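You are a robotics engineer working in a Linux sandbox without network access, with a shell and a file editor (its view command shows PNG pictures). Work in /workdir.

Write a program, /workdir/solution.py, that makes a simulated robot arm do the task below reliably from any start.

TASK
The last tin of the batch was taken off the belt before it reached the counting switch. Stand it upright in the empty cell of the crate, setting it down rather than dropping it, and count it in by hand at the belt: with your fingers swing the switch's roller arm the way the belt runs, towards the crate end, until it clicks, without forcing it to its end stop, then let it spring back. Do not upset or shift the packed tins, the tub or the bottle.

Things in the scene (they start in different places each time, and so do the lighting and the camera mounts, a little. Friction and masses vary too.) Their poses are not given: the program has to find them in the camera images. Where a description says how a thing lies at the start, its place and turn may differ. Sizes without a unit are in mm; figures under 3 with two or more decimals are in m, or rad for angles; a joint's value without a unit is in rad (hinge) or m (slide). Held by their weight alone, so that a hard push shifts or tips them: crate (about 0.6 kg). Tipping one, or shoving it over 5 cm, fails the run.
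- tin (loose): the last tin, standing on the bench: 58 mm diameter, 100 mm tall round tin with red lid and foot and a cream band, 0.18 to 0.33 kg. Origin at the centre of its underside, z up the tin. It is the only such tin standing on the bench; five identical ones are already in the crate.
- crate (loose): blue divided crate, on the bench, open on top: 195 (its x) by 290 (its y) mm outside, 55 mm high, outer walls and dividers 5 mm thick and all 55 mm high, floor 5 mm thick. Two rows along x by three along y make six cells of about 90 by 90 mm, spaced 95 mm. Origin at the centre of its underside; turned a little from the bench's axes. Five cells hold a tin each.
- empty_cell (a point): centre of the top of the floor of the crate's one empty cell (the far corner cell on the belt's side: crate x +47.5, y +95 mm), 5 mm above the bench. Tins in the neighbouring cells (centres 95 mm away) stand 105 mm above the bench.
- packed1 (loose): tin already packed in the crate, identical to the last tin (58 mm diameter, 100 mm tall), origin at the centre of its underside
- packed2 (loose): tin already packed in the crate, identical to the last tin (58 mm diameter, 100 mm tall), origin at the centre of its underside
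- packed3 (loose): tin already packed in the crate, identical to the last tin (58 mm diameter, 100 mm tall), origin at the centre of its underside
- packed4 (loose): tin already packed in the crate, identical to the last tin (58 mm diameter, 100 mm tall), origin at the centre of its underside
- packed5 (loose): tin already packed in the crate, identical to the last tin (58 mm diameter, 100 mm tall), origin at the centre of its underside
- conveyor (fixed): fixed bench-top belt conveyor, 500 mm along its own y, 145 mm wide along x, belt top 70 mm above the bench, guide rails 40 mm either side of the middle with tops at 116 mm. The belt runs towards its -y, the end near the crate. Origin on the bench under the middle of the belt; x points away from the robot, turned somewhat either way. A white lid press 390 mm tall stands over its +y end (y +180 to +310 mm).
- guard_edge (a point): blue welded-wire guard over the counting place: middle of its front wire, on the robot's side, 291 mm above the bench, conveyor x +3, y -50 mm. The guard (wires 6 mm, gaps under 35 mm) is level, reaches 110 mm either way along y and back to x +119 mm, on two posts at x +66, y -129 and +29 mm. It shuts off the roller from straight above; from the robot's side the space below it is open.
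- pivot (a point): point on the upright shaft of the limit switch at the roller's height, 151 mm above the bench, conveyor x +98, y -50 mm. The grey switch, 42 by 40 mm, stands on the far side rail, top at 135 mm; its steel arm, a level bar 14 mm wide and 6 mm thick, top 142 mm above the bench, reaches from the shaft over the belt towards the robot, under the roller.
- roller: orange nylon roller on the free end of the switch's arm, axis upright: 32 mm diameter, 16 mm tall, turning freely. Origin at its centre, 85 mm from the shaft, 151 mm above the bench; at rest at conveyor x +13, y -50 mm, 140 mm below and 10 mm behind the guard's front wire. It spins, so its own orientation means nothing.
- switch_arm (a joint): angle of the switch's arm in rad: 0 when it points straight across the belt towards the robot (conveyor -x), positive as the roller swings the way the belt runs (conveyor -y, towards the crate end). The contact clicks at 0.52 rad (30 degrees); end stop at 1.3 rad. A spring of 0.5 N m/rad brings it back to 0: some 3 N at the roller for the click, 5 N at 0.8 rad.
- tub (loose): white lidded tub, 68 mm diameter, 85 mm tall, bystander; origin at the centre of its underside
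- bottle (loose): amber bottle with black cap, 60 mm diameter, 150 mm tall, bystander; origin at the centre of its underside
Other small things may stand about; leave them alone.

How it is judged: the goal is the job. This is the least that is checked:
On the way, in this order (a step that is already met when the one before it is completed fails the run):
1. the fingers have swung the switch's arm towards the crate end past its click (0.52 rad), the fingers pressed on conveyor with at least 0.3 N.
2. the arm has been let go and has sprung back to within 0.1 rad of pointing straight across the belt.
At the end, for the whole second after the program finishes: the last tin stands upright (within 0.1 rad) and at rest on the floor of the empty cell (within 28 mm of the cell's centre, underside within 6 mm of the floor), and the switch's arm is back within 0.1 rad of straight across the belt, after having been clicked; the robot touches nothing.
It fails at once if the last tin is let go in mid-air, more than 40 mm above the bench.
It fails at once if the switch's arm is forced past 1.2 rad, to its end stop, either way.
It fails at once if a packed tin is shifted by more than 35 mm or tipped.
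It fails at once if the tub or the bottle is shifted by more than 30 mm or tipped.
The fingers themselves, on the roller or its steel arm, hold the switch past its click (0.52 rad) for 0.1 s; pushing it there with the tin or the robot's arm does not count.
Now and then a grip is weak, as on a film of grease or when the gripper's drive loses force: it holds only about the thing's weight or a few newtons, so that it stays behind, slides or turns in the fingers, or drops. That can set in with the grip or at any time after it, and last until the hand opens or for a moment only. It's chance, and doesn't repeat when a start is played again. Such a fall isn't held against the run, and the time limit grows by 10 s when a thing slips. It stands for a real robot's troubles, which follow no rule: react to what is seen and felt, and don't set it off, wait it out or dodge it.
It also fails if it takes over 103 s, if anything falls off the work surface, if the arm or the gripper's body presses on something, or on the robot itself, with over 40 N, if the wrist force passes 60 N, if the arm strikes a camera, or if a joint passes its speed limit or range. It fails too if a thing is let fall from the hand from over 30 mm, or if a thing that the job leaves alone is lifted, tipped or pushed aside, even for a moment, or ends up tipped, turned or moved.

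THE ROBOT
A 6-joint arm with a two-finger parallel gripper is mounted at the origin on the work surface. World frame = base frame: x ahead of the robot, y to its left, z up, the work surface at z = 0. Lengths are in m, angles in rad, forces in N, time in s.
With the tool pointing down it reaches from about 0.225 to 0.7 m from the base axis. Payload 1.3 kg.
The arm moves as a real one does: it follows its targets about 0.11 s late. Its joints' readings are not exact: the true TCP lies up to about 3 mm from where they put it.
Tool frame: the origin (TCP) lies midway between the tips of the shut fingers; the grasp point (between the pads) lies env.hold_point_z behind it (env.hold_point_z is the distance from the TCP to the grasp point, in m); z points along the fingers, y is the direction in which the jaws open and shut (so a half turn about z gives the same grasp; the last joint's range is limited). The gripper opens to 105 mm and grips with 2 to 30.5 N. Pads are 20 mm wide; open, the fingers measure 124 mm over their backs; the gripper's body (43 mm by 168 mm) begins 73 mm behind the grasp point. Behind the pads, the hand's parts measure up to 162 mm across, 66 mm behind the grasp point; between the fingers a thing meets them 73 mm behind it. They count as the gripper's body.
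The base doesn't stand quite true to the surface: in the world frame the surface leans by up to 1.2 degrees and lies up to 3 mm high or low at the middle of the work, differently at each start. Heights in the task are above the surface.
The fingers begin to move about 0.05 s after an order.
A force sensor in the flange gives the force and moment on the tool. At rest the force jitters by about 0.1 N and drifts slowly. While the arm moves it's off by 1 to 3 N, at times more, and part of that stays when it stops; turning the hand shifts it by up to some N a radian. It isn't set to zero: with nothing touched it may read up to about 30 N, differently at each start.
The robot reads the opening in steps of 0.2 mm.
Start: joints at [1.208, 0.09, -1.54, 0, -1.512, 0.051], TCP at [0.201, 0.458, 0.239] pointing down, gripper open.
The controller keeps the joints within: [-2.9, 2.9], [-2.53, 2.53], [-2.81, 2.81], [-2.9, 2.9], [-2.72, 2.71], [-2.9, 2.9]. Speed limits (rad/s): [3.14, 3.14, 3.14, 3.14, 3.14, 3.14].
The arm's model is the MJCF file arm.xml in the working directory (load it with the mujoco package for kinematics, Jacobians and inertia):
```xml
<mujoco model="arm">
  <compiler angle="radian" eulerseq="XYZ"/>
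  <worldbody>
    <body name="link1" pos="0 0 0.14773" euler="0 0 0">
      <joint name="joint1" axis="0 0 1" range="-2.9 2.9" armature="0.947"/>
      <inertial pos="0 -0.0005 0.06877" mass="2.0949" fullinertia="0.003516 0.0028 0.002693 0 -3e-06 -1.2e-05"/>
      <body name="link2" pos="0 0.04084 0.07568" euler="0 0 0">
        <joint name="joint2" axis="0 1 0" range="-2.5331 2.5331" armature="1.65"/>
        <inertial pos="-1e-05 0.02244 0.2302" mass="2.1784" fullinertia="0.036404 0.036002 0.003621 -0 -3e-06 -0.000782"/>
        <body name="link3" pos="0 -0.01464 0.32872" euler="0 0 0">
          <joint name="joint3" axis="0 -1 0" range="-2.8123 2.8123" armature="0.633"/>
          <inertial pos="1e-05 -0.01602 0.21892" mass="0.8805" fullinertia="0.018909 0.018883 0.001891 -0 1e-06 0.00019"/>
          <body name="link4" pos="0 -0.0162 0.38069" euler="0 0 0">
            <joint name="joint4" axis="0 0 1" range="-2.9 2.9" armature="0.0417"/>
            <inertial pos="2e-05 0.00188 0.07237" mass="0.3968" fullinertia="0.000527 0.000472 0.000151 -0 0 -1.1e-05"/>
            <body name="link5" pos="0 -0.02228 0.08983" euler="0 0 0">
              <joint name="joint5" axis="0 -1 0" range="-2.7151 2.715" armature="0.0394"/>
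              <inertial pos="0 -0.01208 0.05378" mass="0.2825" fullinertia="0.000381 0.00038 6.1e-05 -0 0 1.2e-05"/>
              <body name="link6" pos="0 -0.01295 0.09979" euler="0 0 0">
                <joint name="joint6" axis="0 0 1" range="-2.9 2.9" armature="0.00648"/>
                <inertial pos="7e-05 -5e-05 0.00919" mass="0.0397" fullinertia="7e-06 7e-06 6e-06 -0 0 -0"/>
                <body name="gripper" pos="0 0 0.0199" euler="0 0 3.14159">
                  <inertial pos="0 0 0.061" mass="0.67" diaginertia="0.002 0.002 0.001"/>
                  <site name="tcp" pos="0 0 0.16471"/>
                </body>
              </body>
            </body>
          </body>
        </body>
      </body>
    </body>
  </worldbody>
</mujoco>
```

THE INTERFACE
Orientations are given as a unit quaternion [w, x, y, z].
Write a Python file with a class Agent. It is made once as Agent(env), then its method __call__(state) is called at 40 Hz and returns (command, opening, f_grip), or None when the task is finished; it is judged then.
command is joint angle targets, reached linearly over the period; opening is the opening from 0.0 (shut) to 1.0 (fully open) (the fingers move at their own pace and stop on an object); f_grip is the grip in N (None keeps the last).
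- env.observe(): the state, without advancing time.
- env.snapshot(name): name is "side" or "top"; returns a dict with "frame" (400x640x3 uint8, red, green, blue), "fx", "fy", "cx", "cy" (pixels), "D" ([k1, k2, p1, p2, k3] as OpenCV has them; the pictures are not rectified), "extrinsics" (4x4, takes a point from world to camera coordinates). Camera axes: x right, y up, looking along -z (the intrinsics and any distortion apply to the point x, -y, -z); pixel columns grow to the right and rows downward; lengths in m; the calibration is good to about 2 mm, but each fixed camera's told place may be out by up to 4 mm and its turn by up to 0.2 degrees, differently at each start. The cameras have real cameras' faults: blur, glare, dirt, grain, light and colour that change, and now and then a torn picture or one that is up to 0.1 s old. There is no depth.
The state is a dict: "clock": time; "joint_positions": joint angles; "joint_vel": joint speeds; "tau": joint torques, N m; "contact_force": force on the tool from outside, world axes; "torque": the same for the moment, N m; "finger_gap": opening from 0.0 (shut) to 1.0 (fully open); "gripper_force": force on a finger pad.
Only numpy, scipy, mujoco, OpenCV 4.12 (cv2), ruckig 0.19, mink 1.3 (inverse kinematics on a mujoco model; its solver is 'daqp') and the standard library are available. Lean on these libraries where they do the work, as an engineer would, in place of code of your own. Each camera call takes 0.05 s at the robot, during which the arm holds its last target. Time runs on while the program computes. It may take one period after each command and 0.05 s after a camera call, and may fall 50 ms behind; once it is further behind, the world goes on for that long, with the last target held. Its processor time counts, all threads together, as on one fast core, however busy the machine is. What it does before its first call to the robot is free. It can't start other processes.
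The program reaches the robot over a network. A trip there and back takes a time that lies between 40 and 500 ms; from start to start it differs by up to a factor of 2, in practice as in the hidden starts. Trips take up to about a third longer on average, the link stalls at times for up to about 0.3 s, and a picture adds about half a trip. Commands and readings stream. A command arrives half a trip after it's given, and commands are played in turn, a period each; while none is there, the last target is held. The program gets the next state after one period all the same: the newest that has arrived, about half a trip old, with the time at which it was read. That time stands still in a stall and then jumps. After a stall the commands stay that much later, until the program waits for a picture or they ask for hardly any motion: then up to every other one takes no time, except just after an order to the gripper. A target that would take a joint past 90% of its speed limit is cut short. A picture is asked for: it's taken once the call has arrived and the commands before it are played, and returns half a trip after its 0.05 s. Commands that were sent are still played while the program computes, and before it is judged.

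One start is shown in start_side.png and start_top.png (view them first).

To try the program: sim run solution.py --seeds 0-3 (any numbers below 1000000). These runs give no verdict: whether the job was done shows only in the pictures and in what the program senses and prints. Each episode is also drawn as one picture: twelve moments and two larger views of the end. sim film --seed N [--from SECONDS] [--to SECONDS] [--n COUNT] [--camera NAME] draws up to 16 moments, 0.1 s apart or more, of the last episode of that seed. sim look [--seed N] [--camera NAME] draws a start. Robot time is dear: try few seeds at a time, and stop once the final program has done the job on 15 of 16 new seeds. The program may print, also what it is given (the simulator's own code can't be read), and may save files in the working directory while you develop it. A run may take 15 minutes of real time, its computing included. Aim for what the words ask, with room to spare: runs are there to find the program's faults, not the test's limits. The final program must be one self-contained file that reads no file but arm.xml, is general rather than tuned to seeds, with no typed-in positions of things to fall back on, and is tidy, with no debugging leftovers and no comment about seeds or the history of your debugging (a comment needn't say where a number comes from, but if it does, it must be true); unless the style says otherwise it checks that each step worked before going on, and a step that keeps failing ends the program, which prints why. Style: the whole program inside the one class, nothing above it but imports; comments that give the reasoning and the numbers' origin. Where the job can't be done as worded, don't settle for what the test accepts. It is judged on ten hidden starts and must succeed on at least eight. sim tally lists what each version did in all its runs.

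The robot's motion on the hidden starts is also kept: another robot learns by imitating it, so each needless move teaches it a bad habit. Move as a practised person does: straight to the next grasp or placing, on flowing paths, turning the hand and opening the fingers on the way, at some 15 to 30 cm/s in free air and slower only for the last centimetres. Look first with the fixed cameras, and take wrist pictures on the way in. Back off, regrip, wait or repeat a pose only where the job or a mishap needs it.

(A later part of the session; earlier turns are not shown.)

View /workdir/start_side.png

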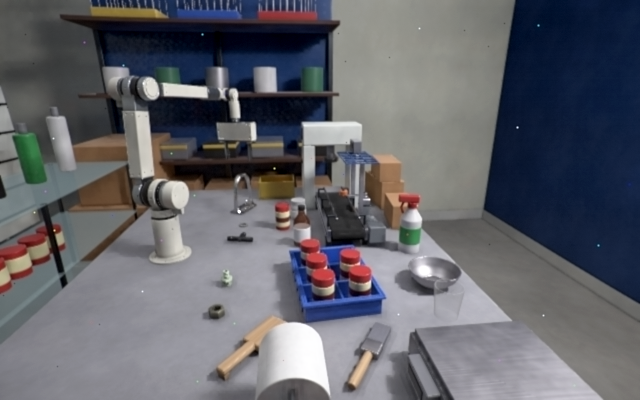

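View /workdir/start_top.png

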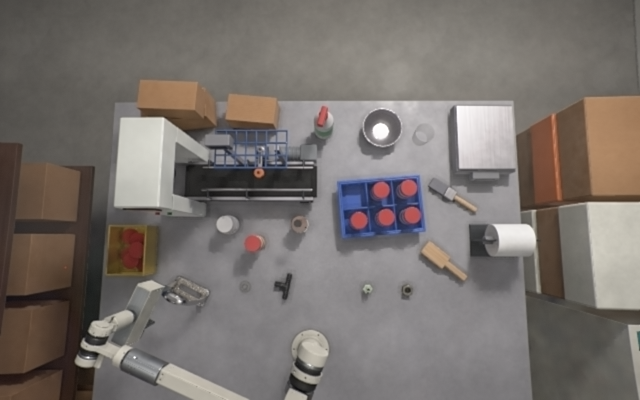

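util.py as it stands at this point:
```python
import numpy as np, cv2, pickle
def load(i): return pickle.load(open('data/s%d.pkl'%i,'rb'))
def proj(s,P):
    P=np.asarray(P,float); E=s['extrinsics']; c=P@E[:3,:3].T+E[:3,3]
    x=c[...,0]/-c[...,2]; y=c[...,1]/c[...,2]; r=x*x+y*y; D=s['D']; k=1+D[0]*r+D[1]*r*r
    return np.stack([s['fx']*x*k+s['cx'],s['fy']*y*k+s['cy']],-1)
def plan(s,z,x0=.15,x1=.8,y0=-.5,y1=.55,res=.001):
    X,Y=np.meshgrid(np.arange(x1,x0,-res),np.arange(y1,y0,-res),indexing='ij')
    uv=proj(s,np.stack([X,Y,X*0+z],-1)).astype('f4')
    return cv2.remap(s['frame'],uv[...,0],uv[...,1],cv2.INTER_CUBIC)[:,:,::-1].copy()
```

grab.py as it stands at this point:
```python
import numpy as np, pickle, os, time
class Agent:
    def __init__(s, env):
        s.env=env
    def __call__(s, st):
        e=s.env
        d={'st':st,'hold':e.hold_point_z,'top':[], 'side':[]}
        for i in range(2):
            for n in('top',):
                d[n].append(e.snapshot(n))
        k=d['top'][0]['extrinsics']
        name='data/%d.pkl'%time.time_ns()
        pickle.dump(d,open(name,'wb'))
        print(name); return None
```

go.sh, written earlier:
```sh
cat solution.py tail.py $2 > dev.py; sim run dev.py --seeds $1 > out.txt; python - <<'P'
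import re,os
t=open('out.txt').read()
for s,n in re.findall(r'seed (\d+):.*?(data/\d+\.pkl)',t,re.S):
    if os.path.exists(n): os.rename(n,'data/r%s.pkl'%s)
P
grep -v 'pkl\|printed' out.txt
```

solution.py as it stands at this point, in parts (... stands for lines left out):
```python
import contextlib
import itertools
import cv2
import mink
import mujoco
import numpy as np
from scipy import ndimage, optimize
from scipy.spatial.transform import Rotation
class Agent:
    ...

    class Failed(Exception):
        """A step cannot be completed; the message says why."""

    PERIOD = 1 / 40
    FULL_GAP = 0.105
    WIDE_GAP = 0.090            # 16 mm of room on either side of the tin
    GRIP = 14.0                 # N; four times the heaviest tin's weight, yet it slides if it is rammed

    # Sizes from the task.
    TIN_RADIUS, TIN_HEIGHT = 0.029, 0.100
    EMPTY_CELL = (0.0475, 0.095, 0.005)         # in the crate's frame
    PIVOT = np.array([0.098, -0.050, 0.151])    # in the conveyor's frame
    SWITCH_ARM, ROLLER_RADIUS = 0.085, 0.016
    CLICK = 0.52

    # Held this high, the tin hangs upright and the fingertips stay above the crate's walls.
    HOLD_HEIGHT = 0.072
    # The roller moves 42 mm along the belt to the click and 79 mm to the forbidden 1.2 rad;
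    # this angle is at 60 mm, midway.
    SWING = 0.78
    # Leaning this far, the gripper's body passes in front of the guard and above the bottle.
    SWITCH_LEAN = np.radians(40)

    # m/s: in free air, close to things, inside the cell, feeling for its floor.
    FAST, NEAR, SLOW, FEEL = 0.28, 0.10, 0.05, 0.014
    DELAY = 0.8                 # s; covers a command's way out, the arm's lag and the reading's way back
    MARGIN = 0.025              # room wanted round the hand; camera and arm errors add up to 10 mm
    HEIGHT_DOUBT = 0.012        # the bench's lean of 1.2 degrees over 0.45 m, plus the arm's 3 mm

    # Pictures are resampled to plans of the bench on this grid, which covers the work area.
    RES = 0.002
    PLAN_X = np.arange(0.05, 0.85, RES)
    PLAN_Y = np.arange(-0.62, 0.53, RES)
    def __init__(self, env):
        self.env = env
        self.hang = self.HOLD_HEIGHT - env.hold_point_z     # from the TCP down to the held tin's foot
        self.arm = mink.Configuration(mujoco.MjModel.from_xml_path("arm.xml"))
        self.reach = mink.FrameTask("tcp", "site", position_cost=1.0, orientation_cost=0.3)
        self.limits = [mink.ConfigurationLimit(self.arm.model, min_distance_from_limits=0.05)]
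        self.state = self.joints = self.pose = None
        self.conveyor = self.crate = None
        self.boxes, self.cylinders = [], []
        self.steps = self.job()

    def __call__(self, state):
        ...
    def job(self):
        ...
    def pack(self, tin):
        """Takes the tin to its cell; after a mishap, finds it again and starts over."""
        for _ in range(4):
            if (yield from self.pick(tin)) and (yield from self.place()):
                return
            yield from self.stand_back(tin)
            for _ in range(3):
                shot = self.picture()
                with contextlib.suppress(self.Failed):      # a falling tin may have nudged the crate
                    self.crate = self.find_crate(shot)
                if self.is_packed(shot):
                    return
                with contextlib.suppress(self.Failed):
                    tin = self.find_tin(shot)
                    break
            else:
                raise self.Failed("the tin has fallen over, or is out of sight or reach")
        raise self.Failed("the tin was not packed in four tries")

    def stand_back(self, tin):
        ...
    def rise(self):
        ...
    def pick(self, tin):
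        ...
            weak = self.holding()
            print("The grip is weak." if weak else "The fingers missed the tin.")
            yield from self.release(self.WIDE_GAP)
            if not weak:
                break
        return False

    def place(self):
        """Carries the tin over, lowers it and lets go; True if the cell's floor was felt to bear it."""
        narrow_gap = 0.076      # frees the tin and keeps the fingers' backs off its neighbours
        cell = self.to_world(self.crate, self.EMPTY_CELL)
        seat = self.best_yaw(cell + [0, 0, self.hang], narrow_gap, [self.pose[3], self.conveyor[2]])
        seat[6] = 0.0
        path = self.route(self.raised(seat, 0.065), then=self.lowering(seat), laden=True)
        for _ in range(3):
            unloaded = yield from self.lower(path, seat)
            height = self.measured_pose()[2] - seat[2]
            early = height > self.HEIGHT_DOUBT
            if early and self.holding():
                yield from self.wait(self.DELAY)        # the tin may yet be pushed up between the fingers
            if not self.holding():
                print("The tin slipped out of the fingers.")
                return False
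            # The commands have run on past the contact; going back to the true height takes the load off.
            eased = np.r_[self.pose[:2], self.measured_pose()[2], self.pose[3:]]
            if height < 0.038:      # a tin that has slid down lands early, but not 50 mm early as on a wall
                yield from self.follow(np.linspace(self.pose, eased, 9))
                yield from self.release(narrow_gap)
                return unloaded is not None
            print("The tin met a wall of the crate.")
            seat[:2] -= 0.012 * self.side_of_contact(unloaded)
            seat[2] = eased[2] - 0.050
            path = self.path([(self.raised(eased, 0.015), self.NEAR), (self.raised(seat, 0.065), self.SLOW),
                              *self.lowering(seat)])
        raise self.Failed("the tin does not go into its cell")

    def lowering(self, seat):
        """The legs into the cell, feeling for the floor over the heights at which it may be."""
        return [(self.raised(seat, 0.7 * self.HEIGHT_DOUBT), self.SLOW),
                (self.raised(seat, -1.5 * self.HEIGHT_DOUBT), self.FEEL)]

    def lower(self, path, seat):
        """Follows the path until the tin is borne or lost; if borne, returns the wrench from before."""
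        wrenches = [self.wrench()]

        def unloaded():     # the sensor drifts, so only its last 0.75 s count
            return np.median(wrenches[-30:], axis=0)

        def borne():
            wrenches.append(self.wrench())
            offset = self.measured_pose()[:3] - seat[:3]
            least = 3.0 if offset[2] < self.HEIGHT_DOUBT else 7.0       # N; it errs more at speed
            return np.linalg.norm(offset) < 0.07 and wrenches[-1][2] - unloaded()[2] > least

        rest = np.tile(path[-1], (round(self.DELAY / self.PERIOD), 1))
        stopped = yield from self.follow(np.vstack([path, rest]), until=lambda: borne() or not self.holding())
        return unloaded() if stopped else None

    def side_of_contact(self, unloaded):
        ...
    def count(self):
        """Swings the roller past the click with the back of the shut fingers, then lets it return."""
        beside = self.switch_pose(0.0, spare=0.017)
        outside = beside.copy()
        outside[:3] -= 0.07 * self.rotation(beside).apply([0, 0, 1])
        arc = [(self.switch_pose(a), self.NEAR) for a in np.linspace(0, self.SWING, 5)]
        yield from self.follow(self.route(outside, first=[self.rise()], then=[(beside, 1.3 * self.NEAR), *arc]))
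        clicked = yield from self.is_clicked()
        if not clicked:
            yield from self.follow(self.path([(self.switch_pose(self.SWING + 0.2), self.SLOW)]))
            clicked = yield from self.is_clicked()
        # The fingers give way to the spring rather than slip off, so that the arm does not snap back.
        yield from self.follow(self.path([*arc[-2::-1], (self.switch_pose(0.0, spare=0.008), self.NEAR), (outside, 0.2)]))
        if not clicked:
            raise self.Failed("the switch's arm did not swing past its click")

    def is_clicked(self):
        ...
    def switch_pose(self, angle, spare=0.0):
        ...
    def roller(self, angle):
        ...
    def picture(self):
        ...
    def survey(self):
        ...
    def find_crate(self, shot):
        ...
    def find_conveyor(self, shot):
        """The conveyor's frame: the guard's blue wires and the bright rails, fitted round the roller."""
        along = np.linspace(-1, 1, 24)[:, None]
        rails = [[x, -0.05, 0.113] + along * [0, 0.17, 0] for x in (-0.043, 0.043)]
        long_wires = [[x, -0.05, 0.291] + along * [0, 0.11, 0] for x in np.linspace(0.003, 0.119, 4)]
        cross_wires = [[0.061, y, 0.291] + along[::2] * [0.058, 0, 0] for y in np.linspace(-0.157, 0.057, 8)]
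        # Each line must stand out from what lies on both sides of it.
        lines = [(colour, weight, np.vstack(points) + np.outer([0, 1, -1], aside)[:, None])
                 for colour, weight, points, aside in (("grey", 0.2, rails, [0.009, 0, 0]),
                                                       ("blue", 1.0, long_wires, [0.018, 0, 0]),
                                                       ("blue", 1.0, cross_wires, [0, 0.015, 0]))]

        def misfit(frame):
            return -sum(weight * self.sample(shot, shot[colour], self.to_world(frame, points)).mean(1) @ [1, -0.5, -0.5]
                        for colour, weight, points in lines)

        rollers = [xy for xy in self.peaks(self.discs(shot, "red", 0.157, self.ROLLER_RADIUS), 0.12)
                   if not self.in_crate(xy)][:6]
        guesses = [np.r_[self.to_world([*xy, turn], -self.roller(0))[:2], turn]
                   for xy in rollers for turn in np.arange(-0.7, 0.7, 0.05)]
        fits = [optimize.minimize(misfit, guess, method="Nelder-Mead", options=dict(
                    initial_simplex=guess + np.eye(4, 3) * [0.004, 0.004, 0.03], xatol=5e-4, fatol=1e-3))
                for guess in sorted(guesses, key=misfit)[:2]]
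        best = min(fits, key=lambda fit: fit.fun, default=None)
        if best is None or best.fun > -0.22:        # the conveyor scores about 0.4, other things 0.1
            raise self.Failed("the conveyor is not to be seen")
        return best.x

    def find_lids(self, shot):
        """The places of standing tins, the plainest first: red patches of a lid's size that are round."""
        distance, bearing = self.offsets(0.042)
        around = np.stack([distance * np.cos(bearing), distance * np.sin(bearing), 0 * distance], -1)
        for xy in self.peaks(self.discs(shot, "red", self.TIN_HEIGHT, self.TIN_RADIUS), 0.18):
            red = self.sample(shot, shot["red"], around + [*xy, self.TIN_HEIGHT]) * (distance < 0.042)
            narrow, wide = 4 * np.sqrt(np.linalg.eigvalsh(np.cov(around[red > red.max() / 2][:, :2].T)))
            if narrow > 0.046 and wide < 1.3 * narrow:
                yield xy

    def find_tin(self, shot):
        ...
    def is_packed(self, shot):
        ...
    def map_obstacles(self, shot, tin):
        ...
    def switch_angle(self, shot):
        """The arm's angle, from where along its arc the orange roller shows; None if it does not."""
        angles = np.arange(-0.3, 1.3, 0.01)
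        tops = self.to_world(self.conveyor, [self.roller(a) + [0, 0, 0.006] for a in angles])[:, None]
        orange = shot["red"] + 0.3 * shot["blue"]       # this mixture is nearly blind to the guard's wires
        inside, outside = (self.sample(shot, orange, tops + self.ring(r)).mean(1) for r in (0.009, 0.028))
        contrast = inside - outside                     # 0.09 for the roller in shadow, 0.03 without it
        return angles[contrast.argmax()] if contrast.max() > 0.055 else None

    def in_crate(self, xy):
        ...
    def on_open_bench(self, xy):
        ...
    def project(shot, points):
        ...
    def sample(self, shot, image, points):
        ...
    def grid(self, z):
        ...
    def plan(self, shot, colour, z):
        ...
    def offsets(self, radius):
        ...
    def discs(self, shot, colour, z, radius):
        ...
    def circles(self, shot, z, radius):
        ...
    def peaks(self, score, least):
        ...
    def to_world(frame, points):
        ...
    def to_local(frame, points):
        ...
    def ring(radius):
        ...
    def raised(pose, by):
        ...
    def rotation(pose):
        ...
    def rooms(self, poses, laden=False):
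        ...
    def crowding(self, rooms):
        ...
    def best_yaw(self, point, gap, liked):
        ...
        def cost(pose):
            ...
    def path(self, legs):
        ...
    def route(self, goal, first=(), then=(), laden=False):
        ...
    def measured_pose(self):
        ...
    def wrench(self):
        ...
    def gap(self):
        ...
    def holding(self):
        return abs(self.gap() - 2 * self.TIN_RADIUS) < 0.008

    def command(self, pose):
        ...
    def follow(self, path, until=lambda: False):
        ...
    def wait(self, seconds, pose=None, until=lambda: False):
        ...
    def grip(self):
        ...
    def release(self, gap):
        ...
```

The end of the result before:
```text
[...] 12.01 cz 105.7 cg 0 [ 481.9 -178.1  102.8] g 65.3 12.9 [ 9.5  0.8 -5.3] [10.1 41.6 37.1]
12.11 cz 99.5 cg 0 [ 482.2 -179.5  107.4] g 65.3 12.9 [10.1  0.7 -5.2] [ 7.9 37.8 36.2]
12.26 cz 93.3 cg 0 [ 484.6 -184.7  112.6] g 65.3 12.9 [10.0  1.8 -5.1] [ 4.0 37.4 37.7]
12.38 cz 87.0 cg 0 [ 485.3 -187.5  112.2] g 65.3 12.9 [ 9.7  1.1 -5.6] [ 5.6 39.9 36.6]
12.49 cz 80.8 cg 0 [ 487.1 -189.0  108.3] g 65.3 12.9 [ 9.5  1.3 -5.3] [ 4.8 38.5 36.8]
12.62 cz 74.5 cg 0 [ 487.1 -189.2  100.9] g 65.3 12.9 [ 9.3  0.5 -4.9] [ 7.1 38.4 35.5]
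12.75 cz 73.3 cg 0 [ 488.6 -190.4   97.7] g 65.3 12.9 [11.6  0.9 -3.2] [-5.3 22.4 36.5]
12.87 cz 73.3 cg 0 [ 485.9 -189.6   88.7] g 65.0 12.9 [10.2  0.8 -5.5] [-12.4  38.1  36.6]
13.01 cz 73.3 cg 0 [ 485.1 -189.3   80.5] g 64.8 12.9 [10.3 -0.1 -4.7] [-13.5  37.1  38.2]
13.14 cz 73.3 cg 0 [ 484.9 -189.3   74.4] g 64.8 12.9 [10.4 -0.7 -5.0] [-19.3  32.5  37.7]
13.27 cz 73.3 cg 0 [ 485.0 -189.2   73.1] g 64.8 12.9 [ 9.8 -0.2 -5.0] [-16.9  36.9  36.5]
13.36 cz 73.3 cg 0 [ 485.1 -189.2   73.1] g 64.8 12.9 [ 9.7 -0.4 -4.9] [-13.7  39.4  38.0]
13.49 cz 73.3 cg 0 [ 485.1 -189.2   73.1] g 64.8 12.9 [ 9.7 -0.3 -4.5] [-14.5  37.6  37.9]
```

```bash
cd /workdir; python - <<'E'
s=open('solution.py').read()
s=s.replace('''            if (yield from self.pick(tin)) and (yield from self.place()):
                return
''','''            cell = self.to_world(self.crate, self.EMPTY_CELL) + self.aim
            if (yield from self.pick(tin)) and (yield from self.set_down(cell, self.NARROW_GAP)):
                return
            if self.laden():        # stopped by a wall, which tilts the tin in the fingers: take it afresh
                yield from self.set_down([*tin, 0.0], self.WIDE_GAP)
            if self.laden():
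                raise self.Failed("the tin cannot be set down")
''')
a=s.index("    def place(self)"); b=s.index("    def lowering(")
s=s[:a]+'''    def set_down(self, spot, gap):
        """Carries the tin to a spot, lowers it and opens to the gap; True if a floor was felt to bear it."""
        seat = self.best_yaw(np.add(spot, [0, 0, self.hang]), gap, [self.pose[3], self.conveyor[2]])
        seat[6] = 0.0
        path = self.route(self.raised(seat, 0.065), then=self.lowering(seat, np.inf), laden=True)
        for _ in range(3):
            unloaded = yield from self.lower(path, seat)
            height = self.measured_pose()[2] - seat[2]
            early = unloaded is not None and height > self.HEIGHT_DOUBT
            if early:
                yield from self.wait(self.DELAY, until=lambda: not self.holding())
            if not self.holding():
                print("The tin slipped out of the fingers.")
                return False
            if not early or self.wrench()[2] - unloaded[2] > 3.0:
                break
            path = self.path(self.lowering(seat, self.pose[2]))     # only a passing knock
        else:
            raise self.Failed("the tin keeps catching on the way down")
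        # A tin that has slid down in the fingers lands early, but not 50 mm early as on a wall.
        if min(height, self.measured_pose()[2] - seat[2] + 0.02) > 0.038:
            print("The tin met a wall of the crate.")
            self.aim[:2] -= 0.012 * self.side_of_contact(unloaded)
            return False
        # The commands have run on past the contact; going back to the true height takes the load off.
        eased = np.r_[self.pose[:2], self.measured_pose()[2], self.pose[3:]]
        yield from self.follow(np.linspace(self.pose, eased, 9))
        yield from self.release(gap)
        return unloaded is not None

'''+s[b:]
a=s.index("    def lowering("); b=s.index("    def lower(")
s=s[:a]+'''    def lowering(self, seat, below):
        """The legs down to the seat that end below a height, feeling over the range where the floor may be."""
        legs = [(self.raised(seat, 0.7 * self.HEIGHT_DOUBT), self.SLOW),
                (self.raised(seat, -1.5 * self.HEIGHT_DOUBT), self.FEEL)]
        return legs if legs[0][0][2] < below else legs[1:]

'''+s[b:]
s=s.replace('''        return abs(self.gap() - 2 * self.TIN_RADIUS) < 0.008
''','''        """Whether the gap fits the tin, which is wider when it is held askew."""
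        return -0.008 < self.gap() - 2 * self.TIN_RADIUS < 0.012

    def laden(self):
        return self.pose[6] == 0 and self.holding()
''')
s=s.replace("        self.boxes, self.cylinders = [], []\n","        self.aim = np.zeros(3)      # correction of the cell's place, learnt from touching its walls\n        self.boxes, self.cylinders = [], []\n")
a=s.index("    # The roller moves 42"); b=s.index("    # Leaning this far")
s=s[:a]+'''    # The roller moves 42 mm along the belt to the click and 79 mm to the forbidden 1.2 rad.
    # This angle is at 64 mm; the roller is seen to fall some 5 mm short, so it ends up midway.
    SWING = 0.85
'''+s[b:]
s=s.replace("self.SWING + 0.2","self.SWING + 0.18")
open('solution.py','w').write(s)
E
cat > inj1.py <<'E'
    def survey(s):
        s.aim[1]=.022; return super().survey()
E
bash go.sh 17 inj1.py; bash go.sh 100-105
```

```text
seed 17: stopped at 4.93 s: the program stopped with an error, or used up its computing time (4.93 s, 0.21 s of it while the program computed)
  peaks (forces smoothed over 0.04 s; joint_speed as a share of its limit): {'wrist_N': 1.88, 'joint_speed': 0.22}
    Traceback (most recent call last):
      File "/workdir/dev.py", line 632, in __call__
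        o=super().__call__(st)
      File "/workdir/dev.py", line 73, in __call__
        return next(self.steps, None)
      File "/workdir/dev.py", line 83, in job
        yield from self.pack(self.survey())
      File "/workdir/dev.py", line 98, in pack
        if (yield from self.pick(tin)) and (yield from self.set_down(cell, self.NARROW_GAP)):
                                                                           ^^^^^^^^^^^^^^^
    AttributeError: 'Agent' object has no attribute 'NARROW_GAP'
seed 17 drawn, picture: /workdir/pics/film_51_17.png
1 run
seed 100: stopped at 5.30 s: the program stopped with an error, or used up its computing time (5.3 s, 0.21 s of it while the program computed)
  peaks (forces smoothed over 0.04 s; joint_speed as a share of its limit): {'wrist_N': 1.45, 'joint_speed': 0.21}
    Traceback (most recent call last):
      File "/workdir/dev.py", line 632, in __call__
        o=super().__call__(st)
      File "/workdir/dev.py", line 73, in __call__
        return next(self.steps, None)
      File "/workdir/dev.py", line 83, in job
        yield from self.pack(self.survey())
      File "/workdir/dev.py", line 98, in pack
        if (yield from self.pick(tin)) and (yield from self.set_down(cell, self.NARROW_GAP)):
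                                                                           ^^^^^^^^^^^^^^^
    AttributeError: 'Agent' object has no attribute 'NARROW_GAP'
seed 101: stopped at 5.54 s: the program stopped with an error, or used up its computing time (5.54 s, 0.23 s of it while the program computed)
  peaks (forces smoothed over 0.04 s; joint_speed as a share of its limit): {'wrist_N': 1.98, 'joint_speed': 0.25}
    Traceback (most recent call last):
      File "/workdir/dev.py", line 632, in __call__
        o=super().__call__(st)
      File "/workdir/dev.py", line 73, in __call__
        return next(self.steps, None)
      File "/workdir/dev.py", line 83, in job
        yield from self.pack(self.survey())
      File "/workdir/dev.py", line 98, in pack
        if (yield from self.pick(tin)) and (yield from self.set_down(cell, self.NARROW_GAP)):
                                                                           ^^^^^^^^^^^^^^^
    AttributeError: 'Agent' object has no attribute 'NARROW_GAP'
seed 102: stopped at 4.04 s: the program stopped with an error, or used up its computing time (4.04 s, 0.24 s of it while the program computed)
  peaks (forces smoothed over 0.04 s; joint_speed as a share of its limit): {'wrist_N': 1.77, 'joint_speed': 0.44}
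    Traceback (most recent call last):
      File "/workdir/dev.py", line 632, in __call__
        o=super().__call__(st)
      File "/workdir/dev.py", line 73, in __call__
        return next(self.steps, None)
      File "/workdir/dev.py", line 83, in job
        yield from self.pack(self.survey())
      File "/workdir/dev.py", line 98, in pack
        if (yield from self.pick(tin)) and (yield from self.set_down(cell, self.NARROW_GAP)):
                                                                           ^^^^^^^^^^^^^^^
    AttributeError: 'Agent' object has no attribute 'NARROW_GAP'
seed 103: stopped at 4.18 s: the program stopped with an error, or used up its computing time (4.18 s, 0.22 s of it while the program computed)
  peaks (forces smoothed over 0.04 s; joint_speed as a share of its limit): {'wrist_N': 1.71, 'joint_speed': 0.2}
    Traceback (most recent call last):
      File "/workdir/dev.py", line 632, in __call__
        o=super().__call__(st)
      File "/workdir/dev.py", line 73, in __call__
        return next(self.steps, None)
      File "/workdir/dev.py", line 83, in job
        yield from self.pack(self.survey())
      File "/workdir/dev.py", line 98, in pack
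        if (yield from self.pick(tin)) and (yield from self.set_down(cell, self.NARROW_GAP)):
                                                                           ^^^^^^^^^^^^^^^
    AttributeError: 'Agent' object has no attribute 'NARROW_GAP'
seed 104: stopped at 4.64 s: the program stopped with an error, or used up its computing time (4.64 s, 0.18 s of it while the program computed)
  peaks (forces smoothed over 0.04 s; joint_speed as a share of its limit): {'wrist_N': 0.69, 'joint_speed': 0.18}
    Traceback (most recent call last):
      File "/workdir/dev.py", line 632, in __call__
        o=super().__call__(st)
      File "/workdir/dev.py", line 73, in __call__
        return next(self.steps, None)
      File "/workdir/dev.py", line 83, in job
        yield from self.pack(self.survey())
      File "/workdir/dev.py", line 98, in pack
        if (yield from self.pick(tin)) and (yield from self.set_down(cell, self.NARROW_GAP)):
                                                                           ^^^^^^^^^^^^^^^
    AttributeError: 'Agent' object has no attribute 'NARROW_GAP'
seed 105: stopped at 5.11 s: the program stopped with an error, or used up its computing time (5.11 s, 0.23 s of it while the program computed)
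  peaks (forces smoothed over 0.04 s; joint_speed as a share of its limit): {'wrist_N': 1.52, 'joint_speed': 0.25}
    Traceback (most recent call last):
      File "/workdir/dev.py", line 632, in __call__
        o=super().__call__(st)
      File "/workdir/dev.py", line 73, in __call__
        return next(self.steps, None)
      File "/workdir/dev.py", line 83, in job
        yield from self.pack(self.survey())
      File "/workdir/dev.py", line 98, in pack
        if (yield from self.pick(tin)) and (yield from self.set_down(cell, self.NARROW_GAP)):
                                                                           ^^^^^^^^^^^^^^^
    AttributeError: 'Agent' object has no attribute 'NARROW_GAP'
seed 100 drawn, picture: /workdir/pics/film_57_100.png
seed 101 drawn, picture: /workdir/pics/film_57_101.png
seed 102 drawn, picture: /workdir/pics/film_57_102.png
seed 103 drawn, picture: /workdir/pics/film_57_103.png
seed 104 drawn, picture: /workdir/pics/film_57_104.png
seed 105 drawn, picture: /workdir/pics/film_57_105.png
6 run
```

```bash
cd /workdir; python - <<'E'
s=open('solution.py').read()
s=s.replace("    GRIP = 14.0","    NARROW_GAP = 0.076          # frees the tin and keeps the fingers' backs off its neighbours\n    GRIP = 14.0")
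s=s.replace("if min(height, self.measured_pose()[2] - seat[2] + 0.02) > 0.038:","if early and height > 0.038:")
s=s.replace("four times the heaviest tin's weight, yet it slides if it is rammed","four times the heaviest tin's weight")
s=s.replace("camera and arm errors add up to 10 mm","camera and arm errors can add up to some 10 mm")
open('solution.py','w').write(s)
E
n=$(python off.py 24 | grep -c Done); echo $n; [ $n = 12 ] && bash go.sh 17 inj1.py
```

```text
12
seed 17: ran (38.63 s, 0.41 s of it while the program computed)
  peaks (forces smoothed over 0.04 s; joint_speed as a share of its limit): {'wrist_N': 35.69, 'joint_speed': 0.3}
    stop at [ 1. -0. 47.] t 7.6 True; The tin met a wall of the crate.
    stop at [ 0.  0. -1.] t 12.7 True; stop at [-56. 220.  81.] t 19.4 True; The tin slipped out of the fingers.
    stop at [ 1. -0. 45.] t 26.9 True; stop at [ 0. -0. -3.] t 29.7 True; angle 0.71; angle -0.03; Done: the tin stands in its cell and has been counted.
    cell offset mm [-2. 11.]
seed 17 drawn, picture: /workdir/pics/film_58_17.png
1 run
```

```bash
cd /workdir; sed -n 24,262p solution.py; awk 'length>120{print FILENAME": "FNR}' solution.py
```

```bash
cd /workdir; bash go.sh 200-207
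```

```text
    class Failed(Exception):
        """A step cannot be completed; the message says why."""

    PERIOD = 1 / 40
    FULL_GAP = 0.105
    WIDE_GAP = 0.090            # 16 mm of room on either side of the tin
    NARROW_GAP = 0.076          # frees the tin and keeps the fingers' backs off its neighbours
    GRIP = 14.0                 # N; four times the heaviest tin's weight

    # Sizes from the task.
    TIN_RADIUS, TIN_HEIGHT = 0.029, 0.100
    EMPTY_CELL = (0.0475, 0.095, 0.005)         # in the crate's frame
    PIVOT = np.array([0.098, -0.050, 0.151])    # in the conveyor's frame
    SWITCH_ARM, ROLLER_RADIUS = 0.085, 0.016
    CLICK = 0.52

    # Held this high, the tin hangs upright and the fingertips stay above the crate's walls.
    HOLD_HEIGHT = 0.072
    # The roller moves 42 mm along the belt to the click and 79 mm to the forbidden 1.2 rad.
    # This angle is at 64 mm; the roller is seen to fall some 5 mm short, so it ends up midway.
    SWING = 0.85
    # Leaning this far, the gripper's body passes in front of the guard and above the bottle.
    SWITCH_LEAN = np.radians(40)

    # m/s: in free air, close to things, inside the cell, feeling for its floor.
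    FAST, NEAR, SLOW, FEEL = 0.28, 0.10, 0.05, 0.014
    DELAY = 0.8                 # s; covers a command's way out, the arm's lag and the reading's way back
    MARGIN = 0.025              # room wanted round the hand; camera and arm errors can add up to some 10 mm
    HEIGHT_DOUBT = 0.012        # the bench's lean of 1.2 degrees over 0.45 m, plus the arm's 3 mm

    # Pictures are resampled to plans of the bench on this grid, which covers the work area.
    RES = 0.002
    PLAN_X = np.arange(0.05, 0.85, RES)
    PLAN_Y = np.arange(-0.62, 0.53, RES)

    def __init__(self, env):
        self.env = env
        self.hang = self.HOLD_HEIGHT - env.hold_point_z     # from the TCP down to the held tin's foot
        self.arm = mink.Configuration(mujoco.MjModel.from_xml_path("arm.xml"))
        self.reach = mink.FrameTask("tcp", "site", position_cost=1.0, orientation_cost=0.3)
        self.limits = [mink.ConfigurationLimit(self.arm.model, min_distance_from_limits=0.05)]
        self.state = self.joints = self.pose = None
        self.conveyor = self.crate = None
        self.aim = np.zeros(3)      # correction of the cell's place, learnt from touching its walls
        self.boxes, self.cylinders = [], []
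        self.steps = self.job()

    def __call__(self, state):
        self.state = state
        try:
            return next(self.steps, None)
        except self.Failed as reason:
            print(f"Stopped: {reason}")
            return None

    # ------------------------------------------------------------------ the job

    def job(self):
        self.joints = np.array(self.state["joint_positions"])
        self.pose = self.measured_pose()
        yield from self.pack(self.survey())
        yield from self.count()
        for _ in range(3):
            shot = self.picture()
            angle = self.switch_angle(shot)
            if angle is not None and abs(angle) < 0.1 and self.is_packed(shot):
                print("Done: the tin stands in its cell and has been counted.")
                return
        raise self.Failed("the switch's arm is not seen back at rest" if self.is_packed(shot)
                          else "the tin is not seen standing in its cell")

    def pack(self, tin):
        """Takes the tin to its cell; after a mishap, finds it again and starts over."""
        for _ in range(4):
            cell = self.to_world(self.crate, self.EMPTY_CELL) + self.aim
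            if (yield from self.pick(tin)) and (yield from self.set_down(cell, self.NARROW_GAP)):
                return
            if self.laden():        # stopped by a wall, which tilts the tin in the fingers: take it afresh
                yield from self.set_down([*tin, 0.0], self.WIDE_GAP)
            if self.laden():
                raise self.Failed("the tin cannot be set down")
            yield from self.stand_back(tin)
            for _ in range(3):
                shot = self.picture()
                with contextlib.suppress(self.Failed):      # a falling tin may have nudged the crate
                    self.crate = self.find_crate(shot)
                if self.is_packed(shot):
                    return
                with contextlib.suppress(self.Failed):
                    tin = self.find_tin(shot)
                    break
            else:
                raise self.Failed("the tin has fallen over, or is out of sight or reach")
        raise self.Failed("the tin was not packed in four tries")

    def stand_back(self, tin):
        """Draws the hand in towards the base, out of the camera's view of the tin's way."""
        bearing = np.arctan2(self.pose[1], self.pose[0])
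        radius = max(min(np.hypot(*tin), np.hypot(*self.pose[:2])) - 0.17, 0.235)
        back = np.array([radius * np.cos(bearing), radius * np.sin(bearing), 0.22, bearing, 0, 0, self.WIDE_GAP])
        yield from self.follow(self.route(back, first=[self.rise()]))

    def rise(self):
        """The leg that lifts the fingertips straight up clear of the tins."""
        return self.raised(self.pose, max(0.13 - self.pose[2], 0)), 0.2

    def pick(self, tin):
        """Takes the standing tin from above; True if it is firmly between the fingers."""
        grasp = self.best_yaw([*tin, self.hang], self.WIDE_GAP, [self.pose[3]])
        yield from self.follow(self.route(self.raised(grasp, 0.055), then=[(grasp, self.NEAR)]))
        for _ in range(2):
            if (yield from self.grip()):
                return True
            weak = self.holding()
            print("The grip is weak." if weak else "The fingers missed the tin.")
            yield from self.release(self.WIDE_GAP)
            if not weak:
                break
        return False

    def set_down(self, spot, gap):
        """Carries the tin to a spot, lowers it and opens to the gap; True if a floor was felt to bear it."""
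        seat = self.best_yaw(np.add(spot, [0, 0, self.hang]), gap, [self.pose[3], self.conveyor[2]])
        seat[6] = 0.0
        path = self.route(self.raised(seat, 0.065), then=self.lowering(seat, np.inf), laden=True)
        for _ in range(3):
            unloaded = yield from self.lower(path, seat)
            height = self.measured_pose()[2] - seat[2]
            early = unloaded is not None and height > self.HEIGHT_DOUBT
            if early:
                yield from self.wait(self.DELAY, until=lambda: not self.holding())
            if not self.holding():
                print("The tin slipped out of the fingers.")
                return False
            if not early or self.wrench()[2] - unloaded[2] > 3.0:
                break
            path = self.path(self.lowering(seat, self.pose[2]))     # only a passing knock
        else:
            raise self.Failed("the tin keeps catching on the way down")
        # A tin that has slid down in the fingers lands early, but not 50 mm early as on a wall.
        if early and height > 0.038:
            print("The tin met a wall of the crate.")
            self.aim[:2] -= 0.012 * self.side_of_contact(unloaded)
            return False
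        # The commands have run on past the contact; going back to the true height takes the load off.
        eased = np.r_[self.pose[:2], self.measured_pose()[2], self.pose[3:]]
        yield from self.follow(np.linspace(self.pose, eased, 9))
        yield from self.release(gap)
        return unloaded is not None

    def lowering(self, seat, below):
        """The legs down to the seat that end below a height, feeling over the range where the floor may be."""
        legs = [(self.raised(seat, 0.7 * self.HEIGHT_DOUBT), self.SLOW),
                (self.raised(seat, -1.5 * self.HEIGHT_DOUBT), self.FEEL)]
        return legs if legs[0][0][2] < below else legs[1:]

    def lower(self, path, seat):
        """Follows the path until the tin is borne or lost; if borne, returns the wrench from before."""
        wrenches = [self.wrench()]

        def unloaded():     # the sensor drifts, so only its last 0.75 s count
            return np.median(wrenches[-30:], axis=0)

        def borne():
            wrenches.append(self.wrench())
            offset = self.measured_pose()[:3] - seat[:3]
            least = 3.0 if offset[2] < self.HEIGHT_DOUBT else 7.0       # N; it errs more at speed
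            return np.linalg.norm(offset) < 0.07 and wrenches[-1][2] - unloaded()[2] > least

        rest = np.tile(path[-1], (round(self.DELAY / self.PERIOD), 1))
        stopped = yield from self.follow(np.vstack([path, rest]), until=lambda: borne() or not self.holding())
        return unloaded() if stopped else None

    def side_of_contact(self, unloaded):
        """The level direction from the tin's axis to where its foot is borne (moment = lever x force)."""
        force, moment = np.split(self.wrench() - unloaded, 2)
        drop = self.measured_pose()[2] + 0.165 - 0.055      # from the flange to the top of the walls
        side = np.array([-moment[1], moment[0]]) - drop * force[:2]
        return side / np.linalg.norm(side)

    def count(self):
        """Swings the roller past the click with the back of the shut fingers, then lets it return."""
        beside = self.switch_pose(0.0, spare=0.017)
        outside = beside.copy()
        outside[:3] -= 0.07 * self.rotation(beside).apply([0, 0, 1])
        arc = [(self.switch_pose(a), self.NEAR) for a in np.linspace(0, self.SWING, 5)]
        yield from self.follow(self.route(outside, first=[self.rise()], then=[(beside, 1.3 * self.NEAR), *arc]))
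        clicked = yield from self.is_clicked()
        if not clicked:
            yield from self.follow(self.path([(self.switch_pose(self.SWING + 0.18), self.SLOW)]))
            clicked = yield from self.is_clicked()
        # The fingers give way to the spring rather than slip off, so that the arm does not snap back.
        yield from self.follow(self.path([*arc[-2::-1], (self.switch_pose(0.0, spare=0.008), self.NEAR), (outside, 0.2)]))
        if not clicked:
            raise self.Failed("the switch's arm did not swing past its click")

    def is_clicked(self):
        """Holds still for one picture, well over the switch's 0.1 s; True if the arm is clearly past the click."""
        yield from self.wait(0.1)
        angle = self.switch_angle(self.picture())
        if angle is not None:
            return angle > self.CLICK + 0.08
        # Unseen, the spring can still be felt: a pad reads half of the push, 1.8 N at the click.
        yield from self.wait(0.2)
        return self.state["gripper_force"] > 2.1

    def switch_pose(self, angle, spare=0.0):
        """The pose in which the shut fingers hold the arm at this angle, or stand `spare` off."""
        # The tips go 11 mm below the roller's middle, which leaves 24 mm to the rails;
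        # a finger is (124 - 105) / 2 mm thick.
        depth = 0.011
        # As the steel arm swings round towards the fingertips, they draw back from it.
        ahead = depth * np.tan(self.SWITCH_LEAN) - 0.018 * np.sin(angle)
        tip = self.roller(angle) + [ahead, self.ROLLER_RADIUS + 0.0095 + spare, -depth]
        turn = self.conveyor[2]
        lean = self.SWITCH_LEAN * np.array([np.sin(turn), -np.cos(turn)])
        return np.r_[self.to_world(self.conveyor, tip), turn, lean, 0.0]

    def roller(self, angle):
        """The roller's centre in the conveyor's frame."""
        return self.PIVOT - self.SWITCH_ARM * np.array([np.cos(angle), np.sin(angle), 0])

    # ------------------------------------------------------------------ seeing

    def picture(self):
        """A top picture, with its brightness and its red and blue colour differences added.

        The differences are little disturbed by shadow and glare.  They are scaled so that
        the bench is 0 and the lids and the crate are about 1, whatever the light.
        """
        shot = dict(self.env.snapshot("top"))
        r, g, b = cv2.split(shot["frame"].astype("f4"))
        luma = 0.299 * r + 0.587 * g + 0.114 * b
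        shot["grey"] = np.log(cv2.GaussianBlur(luma, (0, 0), 0.6) + 15)
        bench = self.grid(self.TIN_HEIGHT)[::4, ::4]
        for name, colour in (("red", r - luma), ("blue", b - luma)):
            colour = cv2.medianBlur(colour, 3)
            none, full = np.percentile(self.sample(shot, colour, bench), [50, 99.3]).tolist()
            shot[name] = (colour - none) / max(full - none, 1.0)
solution.py: 216
```

```text
seed 200: ran (17.98 s, 0.23 s of it while the program computed)
  peaks (forces smoothed over 0.04 s; joint_speed as a share of its limit): {'wrist_N': 18.87, 'joint_speed': 0.48}
    stop at [ 0. -0.  1.] t 9.0 True; angle 0.84; angle 0.01; Done: the tin stands in its cell and has been counted.
    cell offset mm [ 2. -0.]
seed 201: ran (18.01 s, 0.23 s of it while the program computed)
  peaks (forces smoothed over 0.04 s; joint_speed as a share of its limit): {'wrist_N': 17.76, 'joint_speed': 0.62}
    stop at [ 0. -0. -4.] t 9.4 True; angle 0.82; angle -0.01; Done: the tin stands in its cell and has been counted.
    cell offset mm [1. 0.]
seed 202: ran (17.59 s, 0.24 s of it while the program computed)
  peaks (forces smoothed over 0.04 s; joint_speed as a share of its limit): {'wrist_N': 13.43, 'joint_speed': 0.47}
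    stop at [ 0. -0.  1.] t 9.1 True; angle 0.8; angle 0.01; Done: the tin stands in its cell and has been counted.
    cell offset mm [ 3. -1.]
seed 203: ran (18.31 s, 0.23 s of it while the program computed)
  peaks (forces smoothed over 0.04 s; joint_speed as a share of its limit): {'wrist_N': 19.84, 'joint_speed': 0.49}
    stop at [ 0. -0.  2.] t 9.0 True; angle 0.69; angle 0.03; Done: the tin stands in its cell and has been counted.
    cell offset mm [1. 2.]
seed 204: ran (5.05 s, 0.05 s of it while the program computed)
  peaks (forces smoothed over 0.04 s; joint_speed as a share of its limit): {'wrist_N': 0.02, 'joint_speed': 0.0}
    Stopped: the conveyor is not to be seen
    cell offset mm [-95.  11.]
seed 205: ran (19.49 s, 0.23 s of it while the program computed)
  peaks (forces smoothed over 0.04 s; joint_speed as a share of its limit): {'wrist_N': 13.82, 'joint_speed': 0.46}
    stop at [ 0. -0. -1.] t 9.8 True; angle 0.75; angle -0.01; Done: the tin stands in its cell and has been counted.
    cell offset mm [ 1. -0.]
seed 206: ran (19.12 s, 0.23 s of it while the program computed)
  peaks (forces smoothed over 0.04 s; joint_speed as a share of its limit): {'wrist_N': 17.74, 'joint_speed': 0.59}
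    stop at [-0. -0.  2.] t 9.6 True; angle 0.75; angle 0.01; Done: the tin stands in its cell and has been counted.
    cell offset mm [2. 2.]
seed 207: ran (18.18 s, 0.21 s of it while the program computed)
  peaks (forces smoothed over 0.04 s; joint_speed as a share of its limit): {'wrist_N': 20.41, 'joint_speed': 0.58}
    stop at [ 0.  0. -0.] t 9.1 True; angle 0.77; angle 0.0; Done: the tin stands in its cell and has been counted.
    cell offset mm [2. 2.]
seed 200 drawn, picture: /workdir/pics/film_66_200.png
seed 201 drawn, picture: /workdir/pics/film_66_201.png
seed 202 drawn, picture: /workdir/pics/film_66_202.png
seed 203 drawn, picture: /workdir/pics/film_66_203.png
seed 205 drawn, picture: /workdir/pics/film_66_205.png
seed 206 drawn, picture: /workdir/pics/film_66_206.png
seed 207 drawn, picture: /workdir/pics/film_66_207.png
8 run
```

```bash
cd /workdir; cat > t6.py <<'E'
from util import *
import solution
d=pickle.load(open('data/r204.pkl','rb'))
class Env:
    hold_point_z=.0115
    def snapshot(s,n): return d['top'][0]
A=solution.Agent(Env()); s=A.picture(); A.crate=A.find_crate(s); D=A.discs(s,'red',.157,.016)
for xy in A.peaks(D,.05):
    if not A.in_crate(xy): print(xy,D[round((xy[0]-.05)/.002),round((xy[1]+.62)/.002)].round(2))
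o=[plan(s,.157,res=.0016)]
for c in('red','blue'):
    t=dict(s); t['frame']=np.dstack([np.clip(80+300*s[c],0,255).astype('u1')]*3); o.append(plan(t,.157,res=.0016))
cv2.imwrite('z.png',np.hstack(o))
E
python t6.py
```

View /workdir/z.png

```text
[ 0.43  -0.044] 0.39
[ 0.848 -0.1  ] 0.26
[ 0.266 -0.556] 0.12
[ 0.352 -0.45 ] 0.1
[0.832 0.278] 0.1
[0.594 0.204] 0.09
[0.3   0.528] 0.08
[0.426 0.528] 0.08
[0.848 0.5  ] 0.08
[0.424 0.26 ] 0.07
[ 0.604 -0.142] 0.06
[ 0.558 -0.138] 0.06
[ 0.412 -0.378] 0.06
[0.824 0.13 ] 0.06
[ 0.426 -0.232] 0.06
[0.8   0.338] 0.06
[ 0.43  -0.166] 0.06
[ 0.422 -0.274] 0.06
[ 0.508 -0.132] 0.05
```

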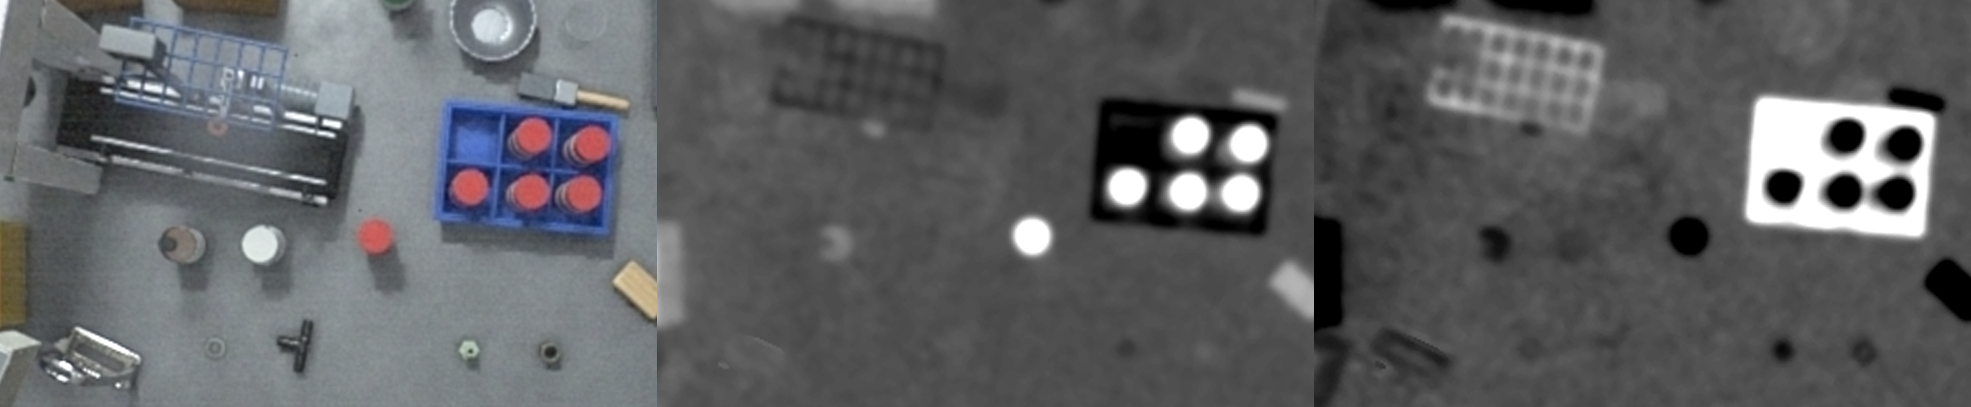

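```bash
cd /workdir; cp solution.py old.py; python - <<'E'
s=open('solution.py').read()
a=s.index("        rollers = [xy for xy"); b=s.index("    def find_lids")
s=s[:a]+'''        guess = self.match_guard(shot, long_wires + cross_wires)
        fit = optimize.minimize(misfit, guess, method="Nelder-Mead", options=dict(
            initial_simplex=guess + np.eye(4, 3) * [0.004, 0.004, 0.03], xatol=5e-4, fatol=1e-3))
        if fit.fun > -0.16:         # the conveyor scores about 0.4, other things 0.1
            raise self.Failed("the conveyor is not to be seen")
        return fit.x

    def match_guard(self, shot, wires):
        """The conveyor's rough frame: where, and at what turn, a drawing of the wires best matches the blue."""
        step, half, middle = 2 * self.RES, 38, np.array([0.061, -0.05, 0])
        # Blank out the crate, which is a blue grid too.
        blue = np.clip(shot["blue"], -0.1, 0.6)
        corners = self.to_world(self.crate, np.array([[1, 1, 1], [1, -1, 1], [-1, -1, 1], [-1, 1, 1]])
                                * [0.125, 0.175, 0.055])
        cv2.fillConvexPoly(blue, np.stack(self.project(shot, corners), 1).round().astype("i4"), 0)
        places = self.grid(0.291)[::2, ::2]
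        view = self.sample(shot, blue, places)
        view -= cv2.GaussianBlur(view, (0, 0), 6)
        matches = []
        for turn in np.arange(-0.72, 0.73, 0.06):
            drawing = np.zeros((2 * half + 1, 2 * half + 1), "f4")
            strokes = [self.to_world([0, 0, turn], wire - middle)[[0, -1], 1::-1] / step + half for wire in wires]
            cv2.polylines(drawing, np.round(strokes).astype("i4"), False, 1)
            _, score, _, (column, row) = cv2.minMaxLoc(cv2.filter2D(view, -1, drawing / drawing.sum(),
                                                                    borderType=cv2.BORDER_CONSTANT))
            matches.append((score, *self.to_world([*places[row, column, :2], turn], -middle)[:2], turn))
        return np.array(max(matches)[1:])

'''+s[b:]
s=s.replace("the guard's blue wires and the bright rails, fitted round the roller.","a fit of the guard's blue wires and the bright rails.")
s=s.replace('''        contrast = inside - outside                     # 0.09 for the roller in shadow, 0.03 without it
        return angles[contrast.argmax()] if contrast.max() > 0.055 else None''','''        contrast = inside - outside
        angle = angles[contrast.argmax()]
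        # In shadow the roller is faint, but it must stand out from the rest of the arc.
        return angle if contrast.max() > 2 * max(contrast[abs(angles - angle) > 0.35].max(), 0.018) else None''')
s=s.replace('''        yield from self.follow(self.path([*arc[-2::-1], (self.switch_pose(0.0, spare=0.008), self.NEAR), (outside, 0.2)]))''','''        free = self.switch_pose(0.0, spare=0.008)
        yield from self.follow(self.path([*arc[-2::-1], (free, self.NEAR), (outside, 0.2)]))''')
open('solution.py','w').write(s)
E
sim run grab.py --seeds 36-59 > out.txt; python - <<'E'
import re,os
t=open('out.txt').read()
for s,n in re.findall(r'seed (\d+):.*?(data/\d+\.pkl)',t,re.S): os.rename(n,'data/s%s.pkl'%s)
E
cat > t7.py <<'E'
from util import *
import solution,old,time
np.set_printoptions(precision=0,suppress=True,linewidth=200)
class Env:
    hold_point_z=.0115
    def __init__(s,d): s.d=d; s.k=0
    def snapshot(s,n): s.k+=1; return s.d[n][s.k%2]
m=solution.optimize.minimize; F=[]
def mm(*a,**k): r=m(*a,**k); F.append(r.fun); return r
solution.optimize.minimize=mm
for n in ['s%d'%i for i in range(60)]+['r%d'%i for i in range(200,208)]:
    d=pickle.load(open('data/%s.pkl'%n,'rb')); A=solution.Agent(Env(d)); B=old.Agent(Env(d)); t=time.process_time()
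    try: A.survey()
    except A.Failed as e: print(n,'FAIL',e); continue
    t=time.process_time()-t; f=F[-1]
    try: B.survey(); df=(A.conveyor-B.conveyor)*1e3
    except B.Failed: df='oldfail'
    a=A.switch_angle(A.picture())
    print(n,'%.2f'%f,df,len(A.cylinders),a and round(a,2),'%.2f'%t,end=' | ')
E
python t7.py
```

```text
s0 -0.46 [-0.  0.  1.] 7 -0.01 0.40 | s1 -0.45 [0. 0. 0.] 7 0.0 0.37 | s2 -0.40 [-0. -0. -0.] 7 -0.01 0.37 | s3 -0.48 [-0. -0. -0.] 7 0.02 0.36 | s4 -0.41 [ 0.  0. -2.] 7 0.01 0.36 | s5 -0.52 [-0. -0. -0.] 7 -0.03 0.36 | s6 -0.38 [-0.  0. -1.] 7 -0.02 0.37 | s7 -0.41 [-0.  0. -0.] 7 -0.02 0.37 | s8 -0.50 [ 0. -0.  1.] 7 0.03 0.37 | s9 -0.41 [ 0. -0.  1.] 7 0.0 0.37 | s10 -0.47 [-0. -0.  1.] 7 -0.02 0.37 | s11 -0.40 [-0. -0.  1.] 7 0.02 0.37 | s12 -0.36 [-0. -0.  1.] 7 0.0 0.37 | s13 -0.36 [ 0. -0.  0.] 7 -0.02 0.37 | s14 -0.39 [ 0.  0. -1.] 7 0.01 0.40 | s15 -0.36 [-0. -0.  1.] 7 -0.02 0.36 | s16 -0.39 [ 0.  0. -1.] 7 0.03 0.35 | s17 -0.46 [ 0.  0. -2.] 7 -0.02 0.36 | s18 -0.38 [-0.  0. -0.] 7 -0.01 0.36 | s19 -0.42 [-0.  0. -0.] 7 0.0 0.36 | s20 -0.42 [0. 0. 1.] 7 0.03 0.35 | s21 -0.50 [ 0. -0. -0.] 7 -0.01 0.37 | s22 -0.42 [ 0.  0. -1.] 7 0.02 0.37 | s23 -0.38 [-0. -0. -0.] 7 0.01 0.39 | s24 -0.44 [-0. -0.  0.] 7 -0.02 0.39 | s25 -0.39 [ 0.  0. -0.] 7 -0.01 0.38 | s26 -0.46 [ 0.  0. -0.] 7 0.02 0.37 | s27 -0.38 [-0.  0.  1.] 7 -0.01 0.38 | s28 -0.37 [-0. -0.  1.] 7 0.02 0.37 | s29 -0.36 [ 0.  0. -1.] 7 0.04 0.37 | s30 -0.42 [-0. -0.  1.] 7 0.02 0.38 | s31 -0.44 [-0. -0. -1.] 7 0.0 0.36 | s32 -0.42 [-0. -0.  1.] 7 0.03 0.36 | s33 -0.45 [ 0.  0. -0.] 7 0.02 0.36 | s34 -0.29 [-0. -0.  2.] 7 0.01 0.36 | s35 -0.38 [-0.  0. -1.] 7 -0.01 0.36 | s36 -0.43 [ 0. -0. -0.] 7 0.04 0.36 | s37 -0.38 [-0.  0.  1.] 7 0.01 0.36 | s38 -0.48 [ 0.  0. -0.] 7 0.02 0.37 | s39 -0.44 [ 0.  0. -0.] 7 0.0 0.36 | s40 -0.42 [-0. -0.  0.] 7 0.01 0.37 | s41 -0.24 [-0.  0.  0.] 7 0.03 0.37 | s42 -0.33 [ 0. -0. -0.] 7 -0.02 0.38 | s43 -0.44 [-0. -0. -0.] 7 0.01 0.38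 | s44 -0.47 [-0. -0.  1.] 7 0.02 0.38 | s45 -0.47 [-0. -0.  1.] 7 0.0 0.36 | s46 -0.40 [-0.  0. -0.] 7 0.02 0.36 | s47 -0.35 [ 0. -0. -0.] 7 -0.03 0.40 | s48 -0.34 [ 0.  0. -1.] 7 0.01 0.36 | s49 -0.40 [ 0. -0. -1.] 7 -0.03 0.36 | s50 -0.47 [-0.  0.  0.] 7 0.0 0.36 | s51 -0.34 [ 0.  0. -1.] 7 0.01 0.38 | s52 -0.35 [-0.  0.  0.] 7 0.01 0.37 | s53 -0.32 [ 0. -0. -1.] 7 0.01 0.36 | s54 -0.41 [ 0. -0.  0.] 7 -0.01 0.35 | s55 -0.51 [ 0.  0. -1.] 7 0.01 0.36 | s56 -0.44 [ 0.  0. -0.] 7 0.03 0.36 | s57 -0.50 [ 0.  0. -1.] 7 0.01 0.36 | s58 -0.32 [-0. -0.  0.] 7 -0.01 0.37 | s59 -0.42 [ 0. -0. -1.] 7 0.03 0.37 | r200 -0.46 [-0.  0. -1.] 7 0.01 0.36 | r201 -0.44 [ 0.  0. -1.] 7 -0.01 0.37 | r202 -0.47 [0. 0. 0.] 7 -0.02 0.37 | r203 -0.42 [-0.  0. -0.] 7 0.02 0.37 | r204 -0.26 oldfail 7 -0.01 0.36 | r205 -0.43 [ 0. -0. -0.] 7 -0.02 0.36 | r206 -0.38 [ 0.  0. -1.] 7 0.02 0.36 | r207 -0.41 [ 0.  0. -0.] 7 0.0 0.36 |
```

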